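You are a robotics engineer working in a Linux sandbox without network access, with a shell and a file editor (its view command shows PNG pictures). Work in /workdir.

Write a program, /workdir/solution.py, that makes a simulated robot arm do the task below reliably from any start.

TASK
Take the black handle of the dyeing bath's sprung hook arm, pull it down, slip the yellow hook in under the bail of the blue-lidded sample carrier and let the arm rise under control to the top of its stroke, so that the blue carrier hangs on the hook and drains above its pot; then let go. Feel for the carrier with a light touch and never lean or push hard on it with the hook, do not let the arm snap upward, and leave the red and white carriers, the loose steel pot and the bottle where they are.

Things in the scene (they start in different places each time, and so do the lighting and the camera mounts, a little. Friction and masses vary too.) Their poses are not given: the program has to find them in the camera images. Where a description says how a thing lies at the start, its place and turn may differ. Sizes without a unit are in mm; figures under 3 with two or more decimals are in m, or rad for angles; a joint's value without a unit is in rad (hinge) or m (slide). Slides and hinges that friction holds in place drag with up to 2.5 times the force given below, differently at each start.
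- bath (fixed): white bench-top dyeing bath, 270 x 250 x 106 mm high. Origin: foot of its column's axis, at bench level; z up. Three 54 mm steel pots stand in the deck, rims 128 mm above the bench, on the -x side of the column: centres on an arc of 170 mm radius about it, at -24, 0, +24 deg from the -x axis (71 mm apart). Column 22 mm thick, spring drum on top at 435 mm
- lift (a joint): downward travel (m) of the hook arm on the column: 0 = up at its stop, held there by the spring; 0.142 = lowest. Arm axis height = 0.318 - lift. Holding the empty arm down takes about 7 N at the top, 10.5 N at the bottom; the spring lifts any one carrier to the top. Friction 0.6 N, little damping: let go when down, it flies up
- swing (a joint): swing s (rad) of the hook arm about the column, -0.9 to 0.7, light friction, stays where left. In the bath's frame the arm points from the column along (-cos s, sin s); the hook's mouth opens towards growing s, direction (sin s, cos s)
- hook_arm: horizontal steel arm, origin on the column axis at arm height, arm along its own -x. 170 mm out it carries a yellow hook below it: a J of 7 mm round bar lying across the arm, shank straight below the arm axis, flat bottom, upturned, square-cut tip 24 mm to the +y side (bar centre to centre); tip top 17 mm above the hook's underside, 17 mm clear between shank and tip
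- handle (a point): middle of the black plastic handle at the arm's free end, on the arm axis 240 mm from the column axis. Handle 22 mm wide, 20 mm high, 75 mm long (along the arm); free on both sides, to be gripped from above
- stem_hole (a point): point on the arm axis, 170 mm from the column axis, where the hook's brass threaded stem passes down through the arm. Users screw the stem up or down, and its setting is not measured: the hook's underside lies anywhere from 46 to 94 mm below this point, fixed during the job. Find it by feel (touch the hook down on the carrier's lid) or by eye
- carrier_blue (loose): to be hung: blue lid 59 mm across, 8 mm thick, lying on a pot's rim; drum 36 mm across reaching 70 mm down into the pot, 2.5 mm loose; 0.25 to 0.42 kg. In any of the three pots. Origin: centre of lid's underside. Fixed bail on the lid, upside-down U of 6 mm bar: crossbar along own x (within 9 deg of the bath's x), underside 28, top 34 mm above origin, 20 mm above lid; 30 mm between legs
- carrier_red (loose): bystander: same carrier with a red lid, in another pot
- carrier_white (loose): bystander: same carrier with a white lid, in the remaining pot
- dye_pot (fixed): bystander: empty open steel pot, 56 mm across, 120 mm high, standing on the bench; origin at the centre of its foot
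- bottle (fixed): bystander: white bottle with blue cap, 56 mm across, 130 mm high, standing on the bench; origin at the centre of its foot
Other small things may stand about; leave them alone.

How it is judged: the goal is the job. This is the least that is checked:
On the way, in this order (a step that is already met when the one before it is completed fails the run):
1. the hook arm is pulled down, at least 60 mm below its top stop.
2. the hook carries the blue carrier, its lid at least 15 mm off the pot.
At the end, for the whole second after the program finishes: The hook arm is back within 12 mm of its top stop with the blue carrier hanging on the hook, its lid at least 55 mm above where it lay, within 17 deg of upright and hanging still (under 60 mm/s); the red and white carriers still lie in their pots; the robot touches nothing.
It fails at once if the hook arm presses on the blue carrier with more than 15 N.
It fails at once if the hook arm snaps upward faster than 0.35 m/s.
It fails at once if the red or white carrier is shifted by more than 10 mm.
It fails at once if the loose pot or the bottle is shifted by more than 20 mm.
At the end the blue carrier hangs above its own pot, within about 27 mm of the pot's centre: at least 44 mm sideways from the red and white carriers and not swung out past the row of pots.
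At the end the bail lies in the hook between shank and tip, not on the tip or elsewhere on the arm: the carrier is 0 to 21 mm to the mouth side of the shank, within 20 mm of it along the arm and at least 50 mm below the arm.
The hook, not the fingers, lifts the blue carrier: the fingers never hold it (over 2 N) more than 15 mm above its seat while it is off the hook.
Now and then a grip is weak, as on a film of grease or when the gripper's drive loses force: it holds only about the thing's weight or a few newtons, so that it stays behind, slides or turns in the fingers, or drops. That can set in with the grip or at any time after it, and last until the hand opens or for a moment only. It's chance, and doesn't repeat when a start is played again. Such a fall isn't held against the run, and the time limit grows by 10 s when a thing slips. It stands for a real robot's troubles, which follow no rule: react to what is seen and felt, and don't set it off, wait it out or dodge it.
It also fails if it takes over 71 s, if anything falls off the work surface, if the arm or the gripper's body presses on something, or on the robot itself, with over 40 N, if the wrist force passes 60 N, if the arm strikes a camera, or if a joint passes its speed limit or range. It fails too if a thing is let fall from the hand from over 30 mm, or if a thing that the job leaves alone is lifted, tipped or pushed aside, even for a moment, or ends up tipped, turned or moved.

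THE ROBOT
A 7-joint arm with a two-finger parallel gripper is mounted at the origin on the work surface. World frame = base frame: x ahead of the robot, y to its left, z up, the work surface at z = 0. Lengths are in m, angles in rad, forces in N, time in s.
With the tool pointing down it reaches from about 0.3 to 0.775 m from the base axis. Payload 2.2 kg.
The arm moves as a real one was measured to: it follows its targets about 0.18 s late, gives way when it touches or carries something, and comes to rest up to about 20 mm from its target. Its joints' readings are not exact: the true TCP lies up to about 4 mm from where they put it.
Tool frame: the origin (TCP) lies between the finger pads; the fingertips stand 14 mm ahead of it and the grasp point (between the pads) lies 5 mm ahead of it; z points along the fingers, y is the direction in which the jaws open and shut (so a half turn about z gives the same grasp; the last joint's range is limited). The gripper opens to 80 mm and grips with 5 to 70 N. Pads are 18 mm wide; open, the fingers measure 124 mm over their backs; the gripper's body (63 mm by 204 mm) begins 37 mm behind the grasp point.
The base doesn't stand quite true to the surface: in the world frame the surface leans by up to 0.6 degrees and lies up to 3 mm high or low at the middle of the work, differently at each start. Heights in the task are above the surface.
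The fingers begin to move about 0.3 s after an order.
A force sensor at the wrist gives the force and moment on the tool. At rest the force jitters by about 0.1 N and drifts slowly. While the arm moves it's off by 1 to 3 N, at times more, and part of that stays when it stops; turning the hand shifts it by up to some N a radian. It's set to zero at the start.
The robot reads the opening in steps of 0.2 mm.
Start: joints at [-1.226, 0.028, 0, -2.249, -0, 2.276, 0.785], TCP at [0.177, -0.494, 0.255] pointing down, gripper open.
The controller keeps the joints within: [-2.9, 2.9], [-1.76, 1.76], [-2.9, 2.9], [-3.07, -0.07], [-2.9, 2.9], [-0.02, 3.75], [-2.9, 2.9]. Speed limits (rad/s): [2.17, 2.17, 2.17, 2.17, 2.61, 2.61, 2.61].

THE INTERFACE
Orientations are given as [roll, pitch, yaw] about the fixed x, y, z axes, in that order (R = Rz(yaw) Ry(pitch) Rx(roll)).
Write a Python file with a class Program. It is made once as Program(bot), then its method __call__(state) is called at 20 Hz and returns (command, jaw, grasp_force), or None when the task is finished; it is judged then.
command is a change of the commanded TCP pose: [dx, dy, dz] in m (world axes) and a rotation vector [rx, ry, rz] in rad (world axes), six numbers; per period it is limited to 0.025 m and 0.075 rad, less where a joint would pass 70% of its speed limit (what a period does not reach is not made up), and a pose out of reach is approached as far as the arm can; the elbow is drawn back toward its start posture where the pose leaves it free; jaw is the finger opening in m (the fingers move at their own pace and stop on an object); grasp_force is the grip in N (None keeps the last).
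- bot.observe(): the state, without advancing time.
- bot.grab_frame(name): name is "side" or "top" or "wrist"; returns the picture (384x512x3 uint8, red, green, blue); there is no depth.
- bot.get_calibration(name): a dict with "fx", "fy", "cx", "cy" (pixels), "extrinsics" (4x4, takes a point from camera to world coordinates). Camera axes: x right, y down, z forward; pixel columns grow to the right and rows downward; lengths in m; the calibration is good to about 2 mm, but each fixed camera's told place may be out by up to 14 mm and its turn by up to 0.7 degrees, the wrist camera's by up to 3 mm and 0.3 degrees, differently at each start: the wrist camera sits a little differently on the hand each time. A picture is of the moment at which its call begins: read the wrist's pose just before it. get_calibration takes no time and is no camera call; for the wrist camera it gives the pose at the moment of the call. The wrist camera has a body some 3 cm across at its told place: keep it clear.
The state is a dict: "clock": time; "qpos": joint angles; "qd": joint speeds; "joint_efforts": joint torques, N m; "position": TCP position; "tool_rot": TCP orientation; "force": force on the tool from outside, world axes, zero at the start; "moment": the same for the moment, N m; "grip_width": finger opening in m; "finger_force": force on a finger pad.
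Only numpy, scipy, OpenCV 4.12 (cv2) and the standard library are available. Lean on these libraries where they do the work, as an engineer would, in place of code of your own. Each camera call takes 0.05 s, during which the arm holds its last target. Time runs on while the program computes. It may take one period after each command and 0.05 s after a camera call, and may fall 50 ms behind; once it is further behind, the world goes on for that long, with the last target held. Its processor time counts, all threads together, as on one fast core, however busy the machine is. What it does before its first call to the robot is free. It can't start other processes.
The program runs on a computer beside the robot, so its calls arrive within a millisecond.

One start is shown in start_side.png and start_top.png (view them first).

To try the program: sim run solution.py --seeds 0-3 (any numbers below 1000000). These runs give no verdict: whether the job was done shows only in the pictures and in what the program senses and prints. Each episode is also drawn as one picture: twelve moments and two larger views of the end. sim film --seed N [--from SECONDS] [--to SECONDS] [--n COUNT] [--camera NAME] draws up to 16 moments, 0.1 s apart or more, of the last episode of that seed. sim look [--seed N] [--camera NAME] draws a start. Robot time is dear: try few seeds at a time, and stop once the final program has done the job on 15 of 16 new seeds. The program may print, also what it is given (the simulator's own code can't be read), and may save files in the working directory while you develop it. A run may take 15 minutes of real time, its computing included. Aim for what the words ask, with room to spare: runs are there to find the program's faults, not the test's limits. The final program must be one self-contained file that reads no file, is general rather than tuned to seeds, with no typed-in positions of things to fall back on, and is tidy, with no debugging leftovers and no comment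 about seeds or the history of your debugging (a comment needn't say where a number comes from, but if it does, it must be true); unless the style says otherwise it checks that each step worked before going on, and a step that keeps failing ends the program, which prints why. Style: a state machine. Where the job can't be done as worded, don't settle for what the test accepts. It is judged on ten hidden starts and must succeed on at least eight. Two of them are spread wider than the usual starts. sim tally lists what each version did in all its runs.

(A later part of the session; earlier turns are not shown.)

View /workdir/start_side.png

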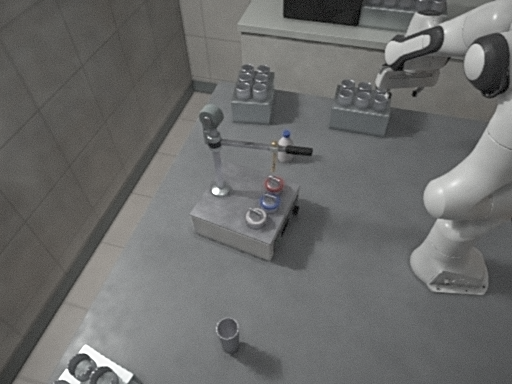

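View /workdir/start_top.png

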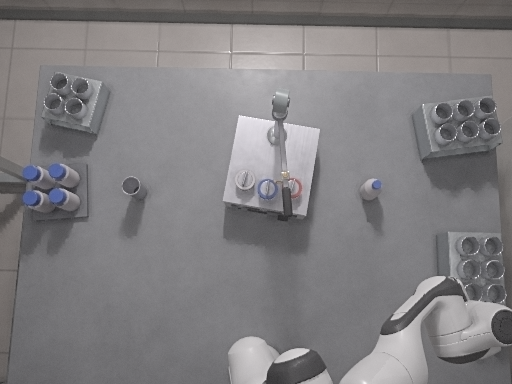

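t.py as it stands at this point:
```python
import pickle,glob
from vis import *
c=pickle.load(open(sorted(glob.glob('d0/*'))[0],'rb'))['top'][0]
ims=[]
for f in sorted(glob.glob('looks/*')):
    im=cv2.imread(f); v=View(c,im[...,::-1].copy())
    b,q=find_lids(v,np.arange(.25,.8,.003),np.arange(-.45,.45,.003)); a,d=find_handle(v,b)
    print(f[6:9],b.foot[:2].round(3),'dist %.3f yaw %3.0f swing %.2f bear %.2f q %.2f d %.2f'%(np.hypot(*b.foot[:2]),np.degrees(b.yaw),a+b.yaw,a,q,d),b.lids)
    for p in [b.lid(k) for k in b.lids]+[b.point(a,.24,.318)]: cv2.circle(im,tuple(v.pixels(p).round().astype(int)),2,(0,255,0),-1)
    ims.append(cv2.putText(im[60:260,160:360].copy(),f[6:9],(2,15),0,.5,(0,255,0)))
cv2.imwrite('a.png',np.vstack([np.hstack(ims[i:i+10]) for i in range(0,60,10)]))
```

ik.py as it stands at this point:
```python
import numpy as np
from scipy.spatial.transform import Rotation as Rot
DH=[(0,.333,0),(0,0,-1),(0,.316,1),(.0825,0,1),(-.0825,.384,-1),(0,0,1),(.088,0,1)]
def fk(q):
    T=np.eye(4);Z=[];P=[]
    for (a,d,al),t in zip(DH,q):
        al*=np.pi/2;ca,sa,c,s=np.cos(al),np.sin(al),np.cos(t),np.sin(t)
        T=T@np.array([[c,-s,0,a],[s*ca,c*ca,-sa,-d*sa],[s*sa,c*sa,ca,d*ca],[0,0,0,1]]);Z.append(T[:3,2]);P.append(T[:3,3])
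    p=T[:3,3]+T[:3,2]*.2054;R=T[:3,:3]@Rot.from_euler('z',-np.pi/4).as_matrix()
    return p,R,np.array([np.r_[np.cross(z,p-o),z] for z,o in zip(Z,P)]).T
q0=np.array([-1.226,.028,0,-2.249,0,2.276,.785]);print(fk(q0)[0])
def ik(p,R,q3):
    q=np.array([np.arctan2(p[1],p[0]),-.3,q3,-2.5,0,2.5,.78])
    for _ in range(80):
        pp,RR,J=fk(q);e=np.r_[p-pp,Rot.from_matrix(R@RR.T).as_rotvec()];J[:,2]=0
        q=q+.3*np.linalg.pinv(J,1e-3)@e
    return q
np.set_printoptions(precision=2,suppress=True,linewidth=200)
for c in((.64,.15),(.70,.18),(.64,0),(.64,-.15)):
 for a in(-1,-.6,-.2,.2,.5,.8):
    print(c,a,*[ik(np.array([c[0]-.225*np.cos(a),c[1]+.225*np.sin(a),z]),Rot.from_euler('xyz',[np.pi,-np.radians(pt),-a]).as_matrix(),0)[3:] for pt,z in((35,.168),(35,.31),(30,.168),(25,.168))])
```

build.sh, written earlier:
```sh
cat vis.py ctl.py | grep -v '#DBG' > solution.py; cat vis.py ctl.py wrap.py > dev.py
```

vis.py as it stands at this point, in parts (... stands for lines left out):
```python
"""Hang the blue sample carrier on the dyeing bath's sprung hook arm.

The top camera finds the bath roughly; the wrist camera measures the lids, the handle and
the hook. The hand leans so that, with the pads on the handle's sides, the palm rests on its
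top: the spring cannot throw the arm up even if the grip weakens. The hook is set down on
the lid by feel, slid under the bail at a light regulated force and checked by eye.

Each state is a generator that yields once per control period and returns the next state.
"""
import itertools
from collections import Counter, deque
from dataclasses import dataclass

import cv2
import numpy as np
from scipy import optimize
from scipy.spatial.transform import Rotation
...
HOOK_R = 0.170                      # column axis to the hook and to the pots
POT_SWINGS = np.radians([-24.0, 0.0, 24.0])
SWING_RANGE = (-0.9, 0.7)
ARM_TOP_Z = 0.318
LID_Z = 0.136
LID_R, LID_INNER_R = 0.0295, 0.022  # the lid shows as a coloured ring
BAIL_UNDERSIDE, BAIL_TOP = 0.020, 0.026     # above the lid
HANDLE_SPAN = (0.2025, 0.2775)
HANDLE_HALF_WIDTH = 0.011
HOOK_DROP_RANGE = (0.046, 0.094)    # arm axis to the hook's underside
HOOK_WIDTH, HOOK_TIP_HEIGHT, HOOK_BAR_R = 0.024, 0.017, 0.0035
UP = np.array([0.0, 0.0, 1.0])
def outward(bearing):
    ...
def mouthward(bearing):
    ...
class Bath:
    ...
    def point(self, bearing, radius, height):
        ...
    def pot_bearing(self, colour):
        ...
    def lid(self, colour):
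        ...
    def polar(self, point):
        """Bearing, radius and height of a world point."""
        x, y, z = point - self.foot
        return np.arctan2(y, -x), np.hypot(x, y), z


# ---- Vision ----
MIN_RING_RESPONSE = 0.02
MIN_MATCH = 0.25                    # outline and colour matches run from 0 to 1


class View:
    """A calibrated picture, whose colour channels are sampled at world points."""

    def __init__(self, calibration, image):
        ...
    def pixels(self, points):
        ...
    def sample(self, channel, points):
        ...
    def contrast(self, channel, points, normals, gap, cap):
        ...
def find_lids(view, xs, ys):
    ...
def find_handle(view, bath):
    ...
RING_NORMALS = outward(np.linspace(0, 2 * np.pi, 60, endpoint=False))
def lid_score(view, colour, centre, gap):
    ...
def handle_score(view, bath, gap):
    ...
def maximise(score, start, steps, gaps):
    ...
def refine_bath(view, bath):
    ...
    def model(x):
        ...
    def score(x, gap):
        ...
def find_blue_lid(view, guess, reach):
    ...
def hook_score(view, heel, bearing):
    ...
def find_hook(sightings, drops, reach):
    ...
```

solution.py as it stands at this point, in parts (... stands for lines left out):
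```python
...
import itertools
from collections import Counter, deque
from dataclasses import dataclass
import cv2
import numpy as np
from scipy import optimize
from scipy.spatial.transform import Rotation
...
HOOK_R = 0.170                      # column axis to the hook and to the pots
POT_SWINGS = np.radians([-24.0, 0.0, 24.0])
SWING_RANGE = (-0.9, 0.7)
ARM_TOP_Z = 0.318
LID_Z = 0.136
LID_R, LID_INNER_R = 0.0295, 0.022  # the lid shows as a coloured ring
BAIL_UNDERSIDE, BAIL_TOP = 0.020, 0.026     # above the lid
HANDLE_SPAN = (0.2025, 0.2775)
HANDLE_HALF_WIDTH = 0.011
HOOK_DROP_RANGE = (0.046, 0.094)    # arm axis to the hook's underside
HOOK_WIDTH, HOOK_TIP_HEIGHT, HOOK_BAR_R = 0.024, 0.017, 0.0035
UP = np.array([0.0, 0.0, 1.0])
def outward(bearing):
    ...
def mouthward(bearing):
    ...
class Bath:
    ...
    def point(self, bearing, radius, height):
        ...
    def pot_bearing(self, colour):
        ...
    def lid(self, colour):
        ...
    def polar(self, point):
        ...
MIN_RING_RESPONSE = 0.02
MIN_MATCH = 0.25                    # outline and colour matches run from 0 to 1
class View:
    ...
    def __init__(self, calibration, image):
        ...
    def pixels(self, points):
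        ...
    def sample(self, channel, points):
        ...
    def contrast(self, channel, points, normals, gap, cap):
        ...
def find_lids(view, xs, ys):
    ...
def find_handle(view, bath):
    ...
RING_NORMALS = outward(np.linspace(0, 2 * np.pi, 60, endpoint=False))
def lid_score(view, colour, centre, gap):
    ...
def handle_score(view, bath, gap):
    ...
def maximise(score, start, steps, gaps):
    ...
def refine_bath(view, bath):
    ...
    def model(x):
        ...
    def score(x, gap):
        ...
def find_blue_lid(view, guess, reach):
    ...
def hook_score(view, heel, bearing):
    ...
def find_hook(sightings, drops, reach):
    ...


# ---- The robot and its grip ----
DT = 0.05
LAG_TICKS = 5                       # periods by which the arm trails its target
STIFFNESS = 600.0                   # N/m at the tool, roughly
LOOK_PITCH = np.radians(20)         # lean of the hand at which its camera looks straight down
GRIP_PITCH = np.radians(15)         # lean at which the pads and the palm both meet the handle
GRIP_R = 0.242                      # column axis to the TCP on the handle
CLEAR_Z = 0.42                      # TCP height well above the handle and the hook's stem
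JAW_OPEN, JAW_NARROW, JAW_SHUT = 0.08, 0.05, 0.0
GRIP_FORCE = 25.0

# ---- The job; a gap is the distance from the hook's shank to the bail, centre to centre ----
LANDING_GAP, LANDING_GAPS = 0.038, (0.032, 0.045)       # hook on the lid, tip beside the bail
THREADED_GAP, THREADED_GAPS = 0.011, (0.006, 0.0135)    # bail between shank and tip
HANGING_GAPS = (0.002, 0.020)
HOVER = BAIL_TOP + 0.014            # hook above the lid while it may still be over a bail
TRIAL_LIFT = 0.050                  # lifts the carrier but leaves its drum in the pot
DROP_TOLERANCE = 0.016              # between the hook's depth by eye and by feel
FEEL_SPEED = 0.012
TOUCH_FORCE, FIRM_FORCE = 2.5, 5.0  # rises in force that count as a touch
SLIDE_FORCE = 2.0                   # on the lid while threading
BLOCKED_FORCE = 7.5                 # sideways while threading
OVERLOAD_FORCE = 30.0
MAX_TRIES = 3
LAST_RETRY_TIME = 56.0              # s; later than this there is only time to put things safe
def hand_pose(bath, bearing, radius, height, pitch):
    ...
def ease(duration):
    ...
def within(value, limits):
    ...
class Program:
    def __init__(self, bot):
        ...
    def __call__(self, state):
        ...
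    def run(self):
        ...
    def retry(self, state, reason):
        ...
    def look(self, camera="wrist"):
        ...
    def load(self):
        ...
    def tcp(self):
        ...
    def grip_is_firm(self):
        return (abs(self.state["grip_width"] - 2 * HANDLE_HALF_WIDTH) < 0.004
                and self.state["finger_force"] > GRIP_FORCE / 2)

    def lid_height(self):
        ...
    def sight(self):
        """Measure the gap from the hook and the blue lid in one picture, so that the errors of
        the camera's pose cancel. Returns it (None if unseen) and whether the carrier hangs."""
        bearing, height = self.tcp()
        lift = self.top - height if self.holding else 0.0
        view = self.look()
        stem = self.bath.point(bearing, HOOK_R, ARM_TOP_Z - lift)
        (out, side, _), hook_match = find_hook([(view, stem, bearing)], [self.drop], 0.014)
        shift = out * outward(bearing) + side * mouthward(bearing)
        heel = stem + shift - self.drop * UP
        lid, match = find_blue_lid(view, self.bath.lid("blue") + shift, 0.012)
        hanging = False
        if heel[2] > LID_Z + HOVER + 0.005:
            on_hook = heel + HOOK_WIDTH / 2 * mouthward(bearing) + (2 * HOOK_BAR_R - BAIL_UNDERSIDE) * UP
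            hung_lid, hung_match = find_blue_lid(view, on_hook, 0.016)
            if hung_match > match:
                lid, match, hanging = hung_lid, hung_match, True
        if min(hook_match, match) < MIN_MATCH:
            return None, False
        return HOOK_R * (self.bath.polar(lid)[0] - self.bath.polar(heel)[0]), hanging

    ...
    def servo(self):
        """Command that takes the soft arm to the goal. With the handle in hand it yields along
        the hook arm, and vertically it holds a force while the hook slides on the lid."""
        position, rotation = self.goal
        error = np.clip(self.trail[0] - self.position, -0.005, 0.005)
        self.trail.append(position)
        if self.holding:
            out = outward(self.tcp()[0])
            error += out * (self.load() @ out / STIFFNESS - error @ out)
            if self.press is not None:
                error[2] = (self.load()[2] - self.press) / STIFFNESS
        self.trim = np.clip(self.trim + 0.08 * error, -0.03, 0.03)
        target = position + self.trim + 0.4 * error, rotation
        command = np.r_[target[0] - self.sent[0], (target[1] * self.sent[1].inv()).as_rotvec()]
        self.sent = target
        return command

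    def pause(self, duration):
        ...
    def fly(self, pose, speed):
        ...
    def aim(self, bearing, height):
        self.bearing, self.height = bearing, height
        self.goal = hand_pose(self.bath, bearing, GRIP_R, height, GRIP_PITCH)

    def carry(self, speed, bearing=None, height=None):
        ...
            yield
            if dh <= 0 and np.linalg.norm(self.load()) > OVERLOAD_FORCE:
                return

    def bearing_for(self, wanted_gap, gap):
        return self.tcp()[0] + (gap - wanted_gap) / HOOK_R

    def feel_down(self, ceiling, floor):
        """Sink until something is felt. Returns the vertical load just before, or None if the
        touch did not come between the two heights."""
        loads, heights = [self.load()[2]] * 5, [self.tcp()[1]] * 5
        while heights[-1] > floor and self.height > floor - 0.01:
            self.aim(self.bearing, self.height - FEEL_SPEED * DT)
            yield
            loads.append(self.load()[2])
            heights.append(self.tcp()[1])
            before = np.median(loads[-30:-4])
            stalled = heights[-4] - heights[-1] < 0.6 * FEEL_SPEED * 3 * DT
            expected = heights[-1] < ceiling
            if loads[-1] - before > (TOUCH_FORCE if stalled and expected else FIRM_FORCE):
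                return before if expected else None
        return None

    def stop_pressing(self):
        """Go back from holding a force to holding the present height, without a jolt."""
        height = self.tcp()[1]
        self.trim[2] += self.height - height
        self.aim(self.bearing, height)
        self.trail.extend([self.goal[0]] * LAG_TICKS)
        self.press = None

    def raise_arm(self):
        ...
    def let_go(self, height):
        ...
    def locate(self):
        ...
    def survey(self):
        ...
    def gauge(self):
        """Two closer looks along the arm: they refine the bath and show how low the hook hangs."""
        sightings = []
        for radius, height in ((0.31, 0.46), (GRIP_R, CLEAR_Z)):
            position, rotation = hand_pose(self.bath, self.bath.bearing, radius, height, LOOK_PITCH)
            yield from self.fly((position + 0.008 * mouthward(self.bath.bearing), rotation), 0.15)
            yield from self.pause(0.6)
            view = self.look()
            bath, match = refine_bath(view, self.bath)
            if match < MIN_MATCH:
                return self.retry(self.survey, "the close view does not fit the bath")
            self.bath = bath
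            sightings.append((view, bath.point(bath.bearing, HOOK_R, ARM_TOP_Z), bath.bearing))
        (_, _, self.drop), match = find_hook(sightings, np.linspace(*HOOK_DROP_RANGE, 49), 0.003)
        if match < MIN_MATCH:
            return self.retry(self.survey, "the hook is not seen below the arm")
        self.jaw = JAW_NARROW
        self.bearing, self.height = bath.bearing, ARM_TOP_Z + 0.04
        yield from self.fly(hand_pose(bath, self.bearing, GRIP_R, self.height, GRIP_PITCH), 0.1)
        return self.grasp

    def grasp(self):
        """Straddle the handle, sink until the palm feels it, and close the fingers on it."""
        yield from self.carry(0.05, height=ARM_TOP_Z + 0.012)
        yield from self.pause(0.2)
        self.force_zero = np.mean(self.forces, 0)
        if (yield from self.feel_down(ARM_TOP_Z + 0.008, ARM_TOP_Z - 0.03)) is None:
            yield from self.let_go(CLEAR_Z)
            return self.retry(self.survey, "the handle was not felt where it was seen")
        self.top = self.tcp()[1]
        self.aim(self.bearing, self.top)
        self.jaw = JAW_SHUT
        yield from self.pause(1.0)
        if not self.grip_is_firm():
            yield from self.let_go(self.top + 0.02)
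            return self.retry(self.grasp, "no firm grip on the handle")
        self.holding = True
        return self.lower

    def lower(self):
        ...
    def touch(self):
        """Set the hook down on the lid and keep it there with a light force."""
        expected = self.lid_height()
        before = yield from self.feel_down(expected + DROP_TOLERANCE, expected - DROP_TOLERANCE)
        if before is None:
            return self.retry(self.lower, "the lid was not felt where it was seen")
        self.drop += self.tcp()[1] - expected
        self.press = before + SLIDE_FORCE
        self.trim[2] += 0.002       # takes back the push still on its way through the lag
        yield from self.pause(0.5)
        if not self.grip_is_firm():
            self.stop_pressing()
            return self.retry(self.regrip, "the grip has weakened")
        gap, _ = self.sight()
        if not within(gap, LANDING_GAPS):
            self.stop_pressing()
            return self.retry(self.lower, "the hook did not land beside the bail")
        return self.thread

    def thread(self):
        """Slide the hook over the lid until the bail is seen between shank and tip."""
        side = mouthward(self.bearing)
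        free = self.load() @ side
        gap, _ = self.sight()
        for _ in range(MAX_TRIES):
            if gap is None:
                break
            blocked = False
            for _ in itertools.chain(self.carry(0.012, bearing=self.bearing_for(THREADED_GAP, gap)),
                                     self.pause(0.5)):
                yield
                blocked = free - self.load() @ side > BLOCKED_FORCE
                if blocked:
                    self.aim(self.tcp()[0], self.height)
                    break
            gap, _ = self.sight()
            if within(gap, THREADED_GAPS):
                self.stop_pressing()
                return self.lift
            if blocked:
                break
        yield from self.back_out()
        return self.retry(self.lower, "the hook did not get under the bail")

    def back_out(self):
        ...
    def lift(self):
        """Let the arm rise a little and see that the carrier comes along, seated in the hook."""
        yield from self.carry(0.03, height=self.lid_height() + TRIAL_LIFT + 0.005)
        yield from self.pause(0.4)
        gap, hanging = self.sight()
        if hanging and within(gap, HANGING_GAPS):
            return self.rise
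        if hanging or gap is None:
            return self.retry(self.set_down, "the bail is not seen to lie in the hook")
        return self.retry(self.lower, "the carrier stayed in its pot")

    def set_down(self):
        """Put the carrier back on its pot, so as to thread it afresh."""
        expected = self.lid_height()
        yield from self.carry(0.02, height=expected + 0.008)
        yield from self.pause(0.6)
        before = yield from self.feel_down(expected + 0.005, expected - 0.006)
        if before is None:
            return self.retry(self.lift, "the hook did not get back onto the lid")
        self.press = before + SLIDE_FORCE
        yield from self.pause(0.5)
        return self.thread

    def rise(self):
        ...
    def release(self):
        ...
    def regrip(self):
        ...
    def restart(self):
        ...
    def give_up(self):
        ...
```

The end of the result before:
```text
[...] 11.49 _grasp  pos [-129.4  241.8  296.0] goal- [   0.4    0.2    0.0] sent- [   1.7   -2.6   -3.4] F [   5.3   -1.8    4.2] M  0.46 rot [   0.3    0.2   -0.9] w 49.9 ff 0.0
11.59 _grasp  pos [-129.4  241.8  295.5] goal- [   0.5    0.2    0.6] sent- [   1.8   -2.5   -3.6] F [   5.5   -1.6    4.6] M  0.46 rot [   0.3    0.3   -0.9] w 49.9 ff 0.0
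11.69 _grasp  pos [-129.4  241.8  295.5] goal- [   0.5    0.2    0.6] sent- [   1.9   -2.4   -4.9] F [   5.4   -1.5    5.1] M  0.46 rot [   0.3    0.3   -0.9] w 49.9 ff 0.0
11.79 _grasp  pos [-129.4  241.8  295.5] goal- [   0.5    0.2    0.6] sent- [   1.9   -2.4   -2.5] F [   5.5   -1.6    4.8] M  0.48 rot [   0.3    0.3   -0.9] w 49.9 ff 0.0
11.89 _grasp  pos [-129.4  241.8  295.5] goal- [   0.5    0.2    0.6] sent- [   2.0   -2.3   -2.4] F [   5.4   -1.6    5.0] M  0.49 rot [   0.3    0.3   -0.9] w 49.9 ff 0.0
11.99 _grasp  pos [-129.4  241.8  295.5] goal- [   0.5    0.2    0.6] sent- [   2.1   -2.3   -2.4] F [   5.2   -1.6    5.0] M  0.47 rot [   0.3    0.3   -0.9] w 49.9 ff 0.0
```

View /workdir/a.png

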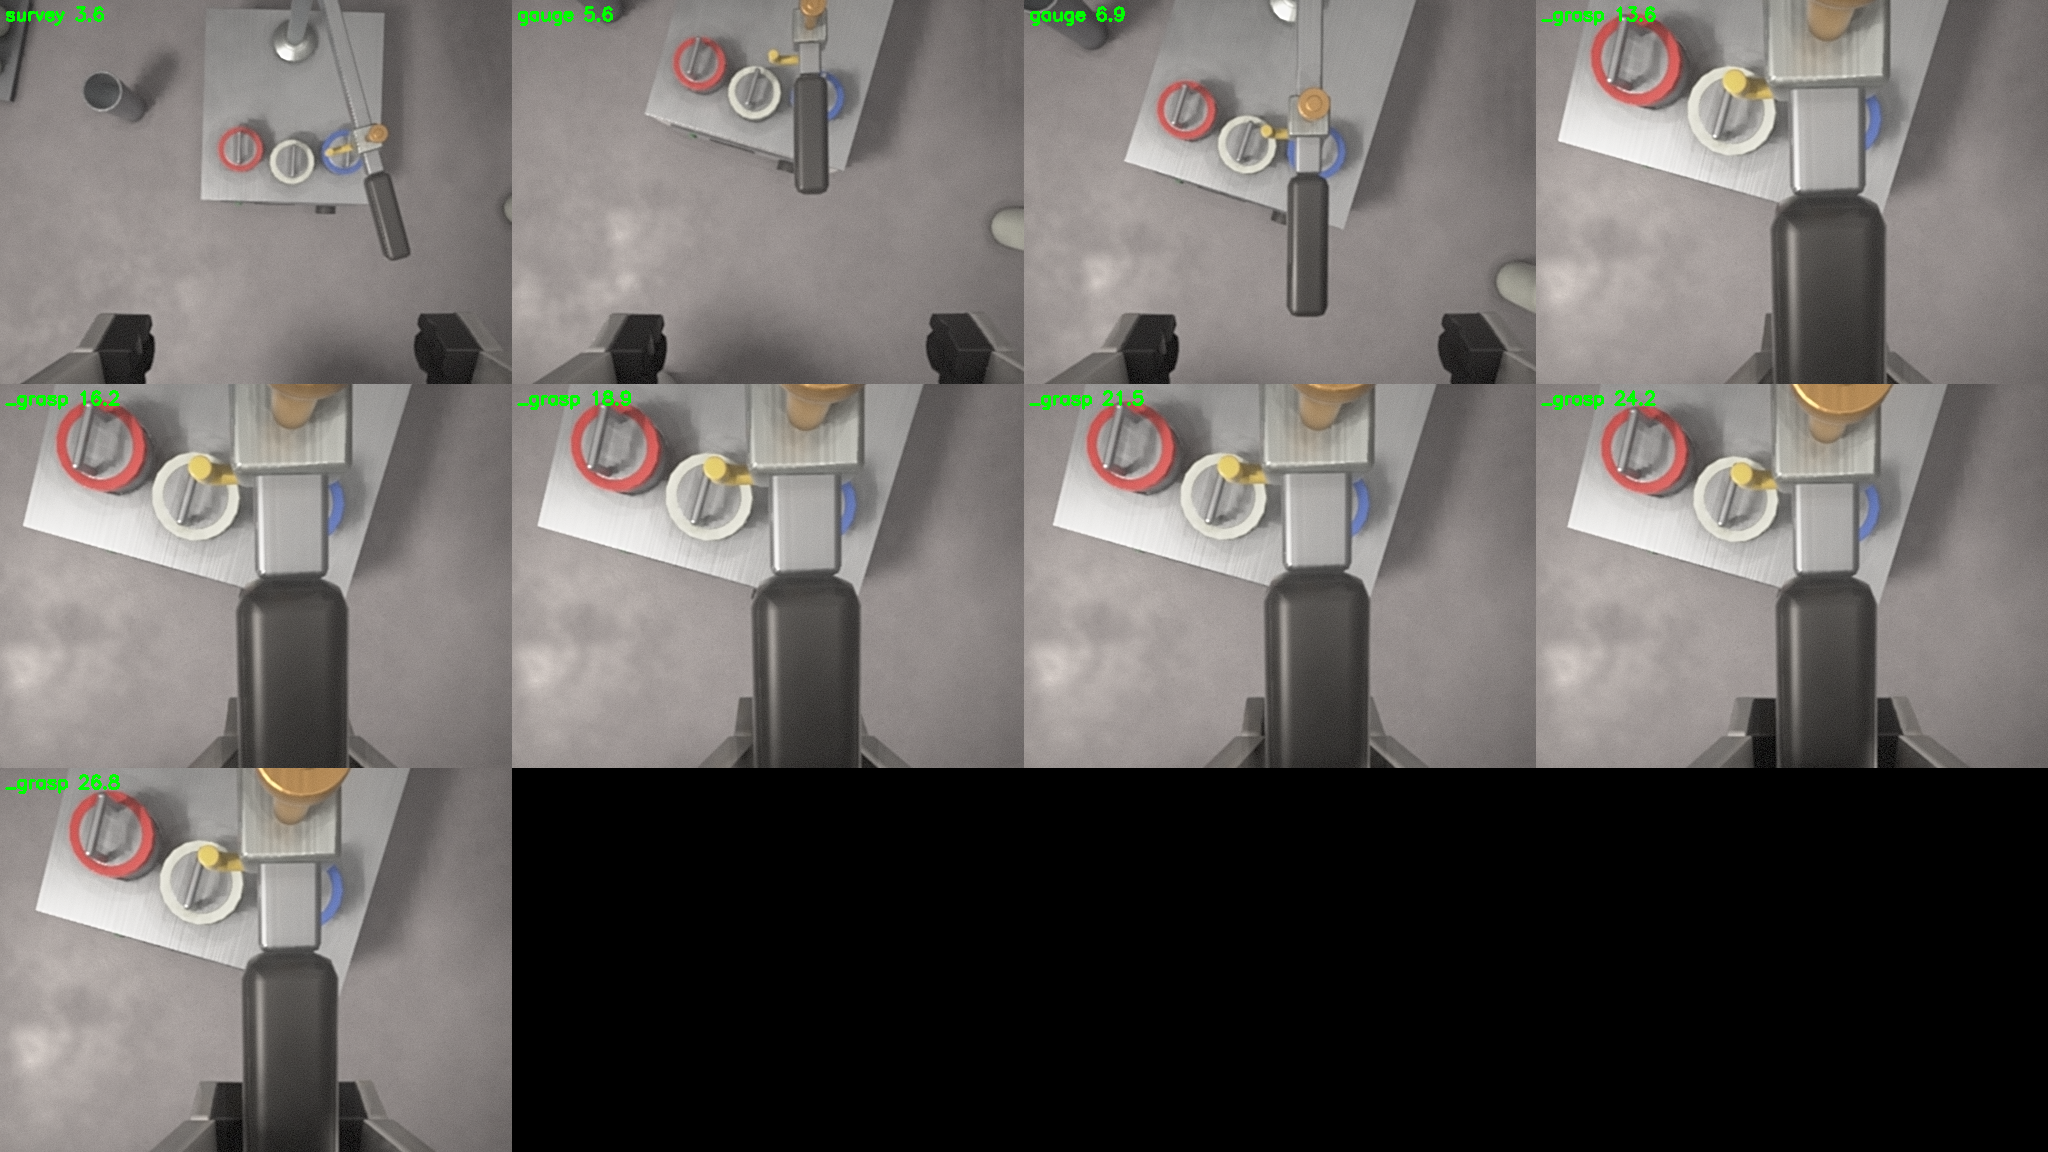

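```bash
cd /workdir; cat > t.py <<'E'
import pickle,glob
from vis import *
np.set_printoptions(precision=3,suppress=True,linewidth=200)
log,pics=pickle.load(open('logs/29609236.pkl','rb'))
v=View(*pics[1][1:3]); S=3; im=cv2.resize(pics[1][2][...,::-1],None,fx=S,fy=S,interpolation=cv2.INTER_CUBIC)
for b,col in zip(find_lids(v,np.arange(.3,.62,.002),np.arange(-.3,.14,.002))[:2],((0,255,0),(255,0,255))):
    b2,m=refine_bath(v,b); print(b,b2,m,handle_score(v,b2,.0012),[lid_score(v,c,b2.lid(c),.0012) for c in b.lids])
    pts=[b2.lid(c)+LID_R*RING_NORMALS[::2] for c in b2.lids]+[[b2.point(b2.bearing,r,.32)+k*.011*mouthward(b2.bearing) for r in np.linspace(*HANDLE_SPAN,10) for k in(-1,1)],[b2.foot+.11*UP]]
    for u in v.pixels(np.vstack(pts)): cv2.circle(im,tuple(np.rint((u+.5)*S-.5).astype(int)),2,col,-1)
cv2.imwrite('a.png',im)
E
python3 t.py
cat >> ik.py <<'E'
print()
for c in(.61,.63,.66,.76):
  for pt in (12,15,17): print(c,pt,*[ik(np.array([c-.246*np.cos(a),.246*np.sin(a),.157]),Rot.from_euler('xyz',[np.pi,-np.radians(pt),-a]).as_matrix(),0)[3:] for a in(0,.1,.3,.9)])
E
python3 ik.py | tail -12
```

View /workdir/a.png

```text
Bath(foot=array([ 0.629, -0.123,  0.   ]), yaw=np.float64(-0.24434609527920614), lids=('white', 'blue', 'red'), bearing=0.0) Bath(foot=array([ 0.631, -0.115,  0.   ]), yaw=np.float64(-0.19704267696052266), lids=('white', 'blue', 'red'), bearing=np.float64(-0.09470222823127603)) 0.4899125397205353 0.5625602 [np.float32(0.044165146), np.float32(0.556506), np.float32(0.7964188)]
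Bath(foot=array([ 0.63 , -0.116,  0.   ]), yaw=np.float64(-0.6283185307179586), lids=('blue', 'red', 'white'), bearing=0.0) Bath(foot=array([ 0.631, -0.113,  0.   ]), yaw=np.float64(-0.6082758211538313), lids=('blue', 'red', 'white'), bearing=np.float64(-0.09985853930057453)) 0.4845735728740692 0.6059848 [np.float32(0.54103756), np.float32(0.79023755), np.float32(0.0010343438)]
0.61 12 [-2.97 -0.    2.94  0.79] [-2.96 -0.15  2.94  1.08] [-2.88 -0.36  2.88  1.59] [-2.43 -0.39  2.58  2.44]
0.61 15 [-3.   -0.    3.03  0.79] [-2.98 -0.26  3.01  1.16] [-2.9  -0.54  2.93  1.74] [-2.43 -0.48  2.57  2.53]
0.61 17 [-3.01 -0.    3.09  0.79] [-2.99 -0.37  3.07  1.25] [-2.9  -0.68  2.96  1.86] [-2.43 -0.55  2.56  2.59]
0.63 12 [-2.91 -0.    2.94  0.79] [-2.9  -0.15  2.93  1.07] [-2.83 -0.35  2.87  1.57] [-2.37 -0.38  2.57  2.41]
0.63 15 [-2.93 -0.    3.02  0.79] [-2.92 -0.25  3.01  1.15] [-2.84 -0.52  2.92  1.72] [-2.37 -0.47  2.56  2.5 ]
0.63 17 [-2.95 -0.    3.08  0.79] [-2.93 -0.36  3.06  1.24] [-2.84 -0.66  2.95  1.83] [-2.37 -0.54  2.55  2.56]
0.66 12 [-2.81 -0.    2.93  0.79] [-2.8  -0.14  2.92  1.06] [-2.73 -0.33  2.86  1.54] [-2.28 -0.36  2.54  2.37]
0.66 15 [-2.84 -0.    3.01  0.79] [-2.83 -0.23  3.    1.14] [-2.75 -0.49  2.91  1.68] [-2.28 -0.46  2.54  2.46]
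0.66 17 [-2.86 -0.    3.07  0.79] [-2.84 -0.33  3.05  1.22] [-2.75 -0.62  2.94  1.79] [-2.28 -0.52  2.53  2.51]
0.76 12 [-2.49 -0.    2.84  0.79] [-2.48 -0.1   2.83  1.02] [-2.42 -0.25  2.78  1.44] [-1.93 -0.31  2.43  2.25]
0.76 15 [-2.52 -0.    2.92  0.79] [-2.51 -0.15  2.91  1.07] [-2.44 -0.36  2.84  1.54] [-1.94 -0.39  2.44  2.33]
0.76 17 [-2.54 -0.    2.98  0.79] [-2.53 -0.21  2.96  1.11] [-2.45 -0.46  2.87  1.63] [-1.94 -0.45  2.44  2.37]
```

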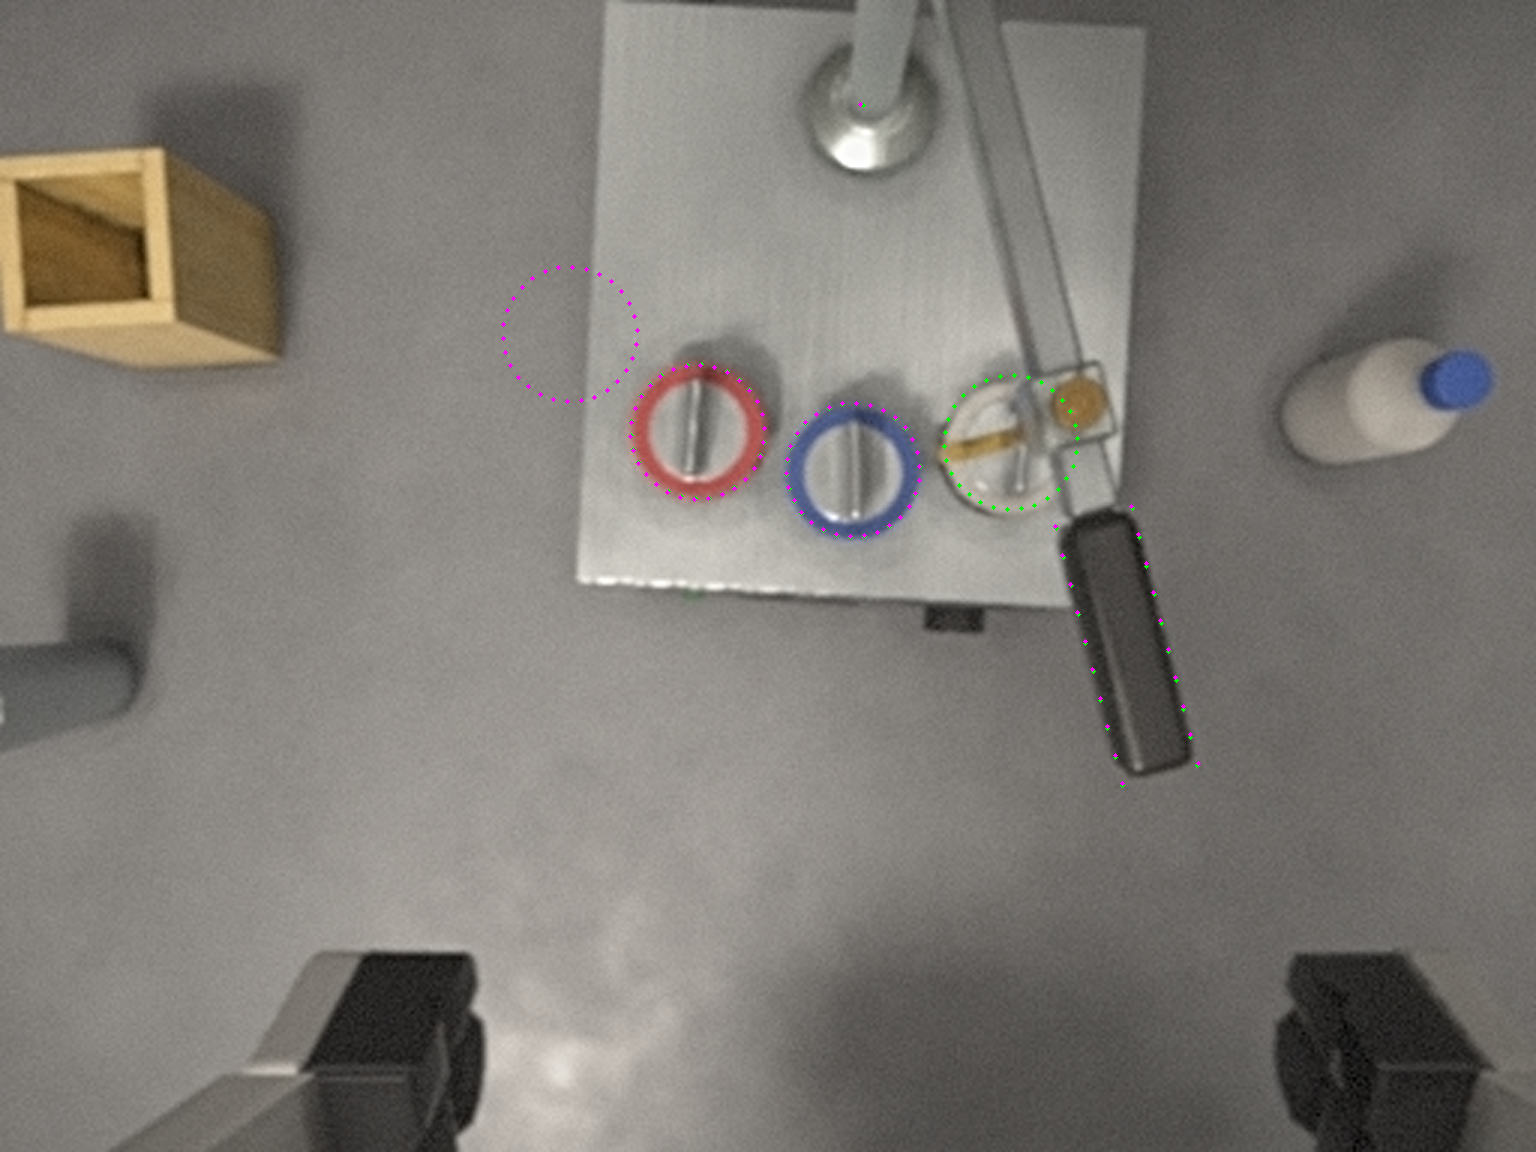

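```bash
cd /workdir; python3 - <<'E'
s=open('vis.py').read()
i=s.index("The top camera finds"); j=s.index("Each state is")
s=s[:i]+'''The top camera finds the bath roughly; the wrist camera measures the lids, the handle and
the hook. The fingers close round the handle with the palm on its top, so the spring has no
room to throw the arm up. The hook is set down on the lid by feel, slid under the bail at a
light regulated force and checked by eye before the arm is let rise.

'''+s[j:]
s=s.replace("MIN_MATCH = 0.25                    # outline and colour matches run from 0 to 1","MIN_MATCH = 0.25                    # outline and colour matches are 1 at best\nMIN_HALF_HIDDEN_MATCH = 0.15")
open('vis.py','w').write(s)
s=open('ctl.py').read()
def rep(a,b):
    global s
    assert a in s,a
    s=s.replace(a,b)
i=s.index("GRIP_PITCH = "); j=s.index("CLEAR_Z =")
s=s[:i]+'''GRIP_PITCH = np.radians(15)         # lean that keeps the camera clear of the hook's stem
SAG_PITCH = np.radians(2.5)         # taken off under load, or the palm levers against the fingers
GRIP_R = 0.250                      # column axis to the TCP on the handle
'''+s[j:]
rep("GRIP_FORCE = 25.0","GRIP_FORCE = 15.0\nGRIP_WIDTHS = (0.002, 0.010)        # opening at the pads, which meet below the wrapped handle")
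rep("""(abs(self.state["grip_width"] - 2 * HANDLE_HALF_WIDTH) < 0.004
                and self.state["finger_force"] > GRIP_FORCE / 2)""","""within(self.state["grip_width"], GRIP_WIDTHS) and self.state["finger_force"] > 0.4 * GRIP_FORCE""")
rep("HOVER = BAIL_TOP + 0.014","HOVER = BAIL_TOP + 0.016")
rep("TRIAL_LIFT = 0.050 ","TRIAL_LIFT = 0.058 ")
rep("TRIAL_LIFT + 0.005)","TRIAL_LIFT)")
rep("if heel[2] > LID_Z + HOVER + 0.005:","if heel[2] > LID_Z + BAIL_TOP:")
rep("DROP_TOLERANCE = 0.016              # between the hook's depth by eye and by feel\nFEEL_SPEED = 0.012","FEEL_RANGE = 0.012                  # a touch is expected from this far above where it was seen\nNEAR_SPEED, FEEL_SPEED = 0.018, 0.008")
rep("if min(hook_match, match) < MIN_MATCH:","if min(hook_match, match) < MIN_HALF_HIDDEN_MATCH:")
rep('''        self.goal = hand_pose(self.bath, bearing, GRIP_R, height, GRIP_PITCH)
''','''        sag = SAG_PITCH * np.clip((self.top - height) / 0.02, 0, 1) if self.holding else 0.0
        self.goal = hand_pose(self.bath, bearing, GRIP_R, height, GRIP_PITCH - sag)
''')
i=s.index("        error = np.clip(self.trail"); j=s.index("        command = np.r_")
s=s[:i]+'''        miss = np.clip(self.trail[0] - self.position, -0.005, 0.005)
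        self.trail.append(position)
        give = np.zeros(3)
        if self.holding:
            excess = self.load() - (self.press or 0.0) * UP
            for axis in [outward(self.tcp()[0])] + ([] if self.press is None else [UP]):
                miss -= axis * (miss @ axis)
                give += axis * np.clip(excess @ axis / STIFFNESS, -0.008, 0.008)
        self.trim = np.clip(self.trim + 0.08 * (miss + give), -0.03, 0.03)
        target = position + self.trim + 0.4 * miss + 0.15 * give, rotation
'''+s[j:]
i=s.index("    def feel_down"); j=s.index("    def stop_pressing")
s=s[:i]+'''    def feel_down(self, expected, floor):
        """Sink until something is felt, slowly from a little above the expected height. Returns
        the vertical load just before the touch, or None if there was none above the floor."""
        loads, heights = [self.load()[2]] * 5, [self.tcp()[1]] * 5
        while heights[-1] > floor and self.height > floor - 0.01:
            near = self.height < expected + FEEL_RANGE
            self.aim(self.bearing, self.height - (FEEL_SPEED if near else NEAR_SPEED) * DT)
            yield
            loads.append(self.load()[2])
            heights.append(self.tcp()[1])
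            before = np.median(loads[-36:-4])
            stalled = heights[-4] - heights[-1] < 0.6 * FEEL_SPEED * 3 * DT
            if loads[-1] - before > (TOUCH_FORCE if stalled and near else FIRM_FORCE):
                return before
        return None

    def rest_on_lid(self, expected):
        """Feel for the lid and hold a light force on it. Returns whether the hook came to rest
        at a depth that the stem allows."""
        shortest, longest = HOOK_DROP_RANGE[0] - 0.006, HOOK_DROP_RANGE[1] + 0.006
        before = yield from self.feel_down(expected, self.lid_height() + shortest - self.drop)
        print("touch", before, self.tcp()[1] - expected) #DBG
        if before is None:
            return False
        self.press = before + SLIDE_FORCE
        for _ in range(8):
            height = self.tcp()[1]
            yield from self.pause(0.5)
            if abs(self.tcp()[1] - height) < 0.0007:
                drop = self.drop + self.tcp()[1] - self.lid_height()
                if within(drop, (shortest, longest)):
                    return True
                break
        self.stop_pressing()
        return False

'''+s[j:]
i=s.index("        expected = self.lid_height()\n        before"); j=s.index("    def thread")
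s=s[:i]+'''        if not (yield from self.rest_on_lid(self.lid_height())):
            return self.retry(self.lower, "the lid was not felt")
        gap, _ = self.sight()
        if not within(gap, LANDING_GAPS):
            self.stop_pressing()
            return self.retry(self.lower, "the hook did not land beside the bail")
        self.drop += self.tcp()[1] - self.lid_height()
        if not self.grip_is_firm():
            self.stop_pressing()
            return self.retry(self.regrip, "the grip has weakened")
        return self.thread

'''+s[j:]
i=s.index("        expected = self.lid_height()\n        yield"); j=s.index("    def rise")
s=s[:i]+'''        yield from self.carry(0.02, height=self.lid_height() + 0.008)
        yield from self.pause(0.6)
        if not (yield from self.rest_on_lid()):
            return self.retry(self.lift, "the hook did not get back onto the lid")
        return self.thread

'''+s[j:]
rep("self.rest_on_lid(self.lid_height())","self.rest_on_lid()")
rep("def rest_on_lid(self, expected):","def rest_on_lid(self):")
rep("        before = yield from self.feel_down(expected, self.lid_height() + shortest - self.drop)","        expected = self.lid_height()\n        before = yield from self.feel_down(expected, expected + shortest - self.drop)")
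rep("self.drop + self.tcp()[1] - self.lid_height()\n                if","self.drop + self.tcp()[1] - expected\n                if")
rep("""        yield from self.carry(0.05, height=ARM_TOP_Z + 0.012)
        yield from self.pause(0.2)
""","""        expected = ARM_TOP_Z - GRIP_DEPTH
        yield from self.carry(0.05, height=expected + 0.02)
        yield from self.pause(0.2)
""")
rep("if (yield from self.feel_down(ARM_TOP_Z + 0.008, ARM_TOP_Z - 0.03)) is None:","touched = (yield from self.feel_down(expected, expected - FEEL_RANGE)) is not None\n        if not touched or self.tcp()[1] > expected + FEEL_RANGE:")
rep("CLEAR_Z = ","GRIP_DEPTH = 0.022                  # arm axis down to the TCP with the palm on the handle\nCLEAR_Z = ")
rep("((0.31, 0.46), (GRIP_R, CLEAR_Z))","((0.31, 0.46), (0.23, CLEAR_Z))")
rep("""        yield from self.fly(hand_pose(bath, self.bearing, GRIP_R, self.height, GRIP_PITCH), 0.1)
""","""        yield from self.fly(hand_pose(bath, self.bearing, GRIP_R, self.height, GRIP_PITCH), 0.1)
""")
open('ctl.py','w').write(s)
E
sed -i 's/242/250/g' show.py
sh build.sh; for s in 145 100 4; do sim run dev.py --seeds $s; done; python3 summ.py 3
```

View /workdir/a.png

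```text
seed 145: ran (31.92 s, 0.53 s of it while the program computed)
  peaks (forces smoothed over 0.04 s; joint_speed as a share of its limit): {'wrist_N': 16.56, 'joint_speed': 0.43}
  printed:
    log 33676901
    survey [(np.float64(0.4898640215396881), ('white', 'blue', 'red')), (np.float64(0.4848240613937378), ('blue', 'red', 'white'))]
    gauge 0.5405315160751343 Bath(foot=array([ 0.6299, -0.1183,  0.    ]), yaw=np.float64(-0.20511598843719084), lids=('white', 'blue', 'red'), bearing=np.float64(-0.08976189463061947))
    gauge 0.5596024990081787 Bath(foot=array([ 0.6346, -0.1099,  0.    ]), yaw=np.float64(-0.18106726784270158), lids=('white', 'blue', 'red'), bearing=np.float64(-0.10447623643233032))
    hook 0.069 0.5658598
    grip 0.2952115268465066 0.004313 10.889139092250844
    sight [-0.     0.001 -0.   ] 0.6860092 0.7801958918571472 False 0.04196315459929617
    touch 9.752939822399155 0.008768628626184216
    sight [-0.      0.0015 -0.    ] 0.67248136 0.7007625699043274 False 0.03784019567361795
    sight [0.0015 0.0025 0.    ] 0.6835156 0.7026963829994202 False 0.03690315548465905
    sight [0.001  0.0034 0.    ] 0.5784828 0.4593728184700012 False 0.010273216343643489
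    sight [-0.0002  0.0021  0.    ] 0.65000576 0.4463566839694977 True 0.0096370660353006
    sight [-0.0021 -0.0037  0.    ] 0.53672713 0.37787553668022156 True 0.010867806368115903
    The blue carrier hangs on the hook.
seed 145 drawn, picture: /workdir/pics/film_24_145.png
1 run
seed 100: ran (32.37 s, 0.28 s of it while the program computed)
  peaks (forces smoothed over 0.04 s; joint_speed as a share of its limit): {'wrist_N': 13.52, 'joint_speed': 0.43}
  printed:
    log 34435490
    survey [(np.float64(0.5129543542861938), ('red', 'blue', 'white')), (np.float64(0.40830206871032715), ('white', 'red', 'blue'))]
    gauge 0.5366164445877075 Bath(foot=array([0.6478, 0.0073, 0.    ]), yaw=np.float64(-0.315623124206923), lids=('red', 'blue', 'white'), bearing=np.float64(0.3234558820262633))
    gauge 0.6002088785171509 Bath(foot=array([0.6486, 0.0137, 0.    ]), yaw=np.float64(-0.3099813019906073), lids=('red', 'blue', 'white'), bearing=np.float64(0.3172669248578027))
    hook 0.078 0.5445432
    grip 0.29576809369060764 0.0038589999999999996 10.959030063677346
    sight [-0.0018  0.0027  0.    ] 0.52912754 0.6950811743736267 False 0.03733438761574887
    touch 10.227346055655971 0.0046400310687581825
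    sight [-0.0027  0.0037  0.    ] 0.5566715 0.715770423412323 False 0.0380870636619966
    sight [-0.0017  0.0042  0.    ] 0.5672333 0.7156946659088135 False 0.03746642691028698
    sight [-0.0025  0.0047  0.    ] 0.42959276 0.4064781963825226 False 0.012151438813741856
    sight [-0.0023  0.0031  0.    ] 0.49757615 0.3598240315914154 True 0.010173489511237754
    sight [-0.0006 -0.0024  0.    ] 0.5230623 0.3773916959762573 True 0.011287613108419046
    The blue carrier hangs on the hook.
seed 100 drawn, picture: /workdir/pics/film_25_100.png
1 run
seed 4: stopped at 33.37 s: the arm or the gripper's body pressed on something with over 40 N (gripper body/arm wrist3 on hook_arm c2) (33.37 s, 0.34 s of it while the program computed)
  peaks (forces smoothed over 0.04 s; joint_speed as a share of its limit): {'wrist_N': 14.72, 'joint_speed': 0.43}
  printed:
    log 35258417
    survey [(np.float64(0.5753631591796875), ('blue', 'white', 'red'))]
    gauge 0.4868132174015045 Bath(foot=array([0.7068, 0.0924, 0.    ]), yaw=np.float64(-0.2891509593644612), lids=('blue', 'white', 'red'), bearing=np.float64(0.7121874097338705))
    gauge 0.5331414937973022 Bath(foot=array([0.707 , 0.0965, 0.    ]), yaw=np.float64(-0.27729364581043686), lids=('blue', 'white', 'red'), bearing=np.float64(0.7058763987612874))
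    hook 0.055 0.6146065
    grip 0.29864793174046556 0.003632 10.879611056807335
    sight [-0.0006  0.003   0.    ] 0.62186563 0.7276898622512817 False 0.03854106913794776
    touch 10.282885005444097 -0.000641521339657114
    sight [-0.001   0.0039  0.    ] 0.6303225 0.6576366424560547 False 0.038295520502989844
    sight [-0.0008  0.0034  0.    ] 0.6323092 0.6577761173248291 False 0.03881268064524352
    sight [-0.0012  0.0033 -0.    ] 0.4790205 0.4327642023563385 False 0.011278036735145523
    sight [-0.0015  0.0023 -0.    ] 0.5739192 0.3980152904987335 True 0.009320094030931874
seed 4 drawn, picture: /workdir/pics/film_26_4.png
1 run
33676901 T 30.6 q4 -2.89 q5 0.23 q6 2.86 q7 0.24..0.79 roterr 2.6 lid N touch 2.8 thread 1.7..6.5 zspan 0.5 w 2.5..4.3 ff 10.5
34435490 T 31.0 q4 -2.86 q5 0.24 q6 2.84 q7 0.77..1.44 roterr 3.0 lid N touch 3.6 thread -1.2..3.5 zspan 0.7 w 3.0..3.9 ff 10.6
35258417 T 32.7 q4 -2.66 q5 0.36 q6 2.88 q7 0.23..2.23 roterr 1.9 lid N touch 2.9 thread 1.6..3.9 zspan 0.2 w 2.5..3.6 ff 10.8
```

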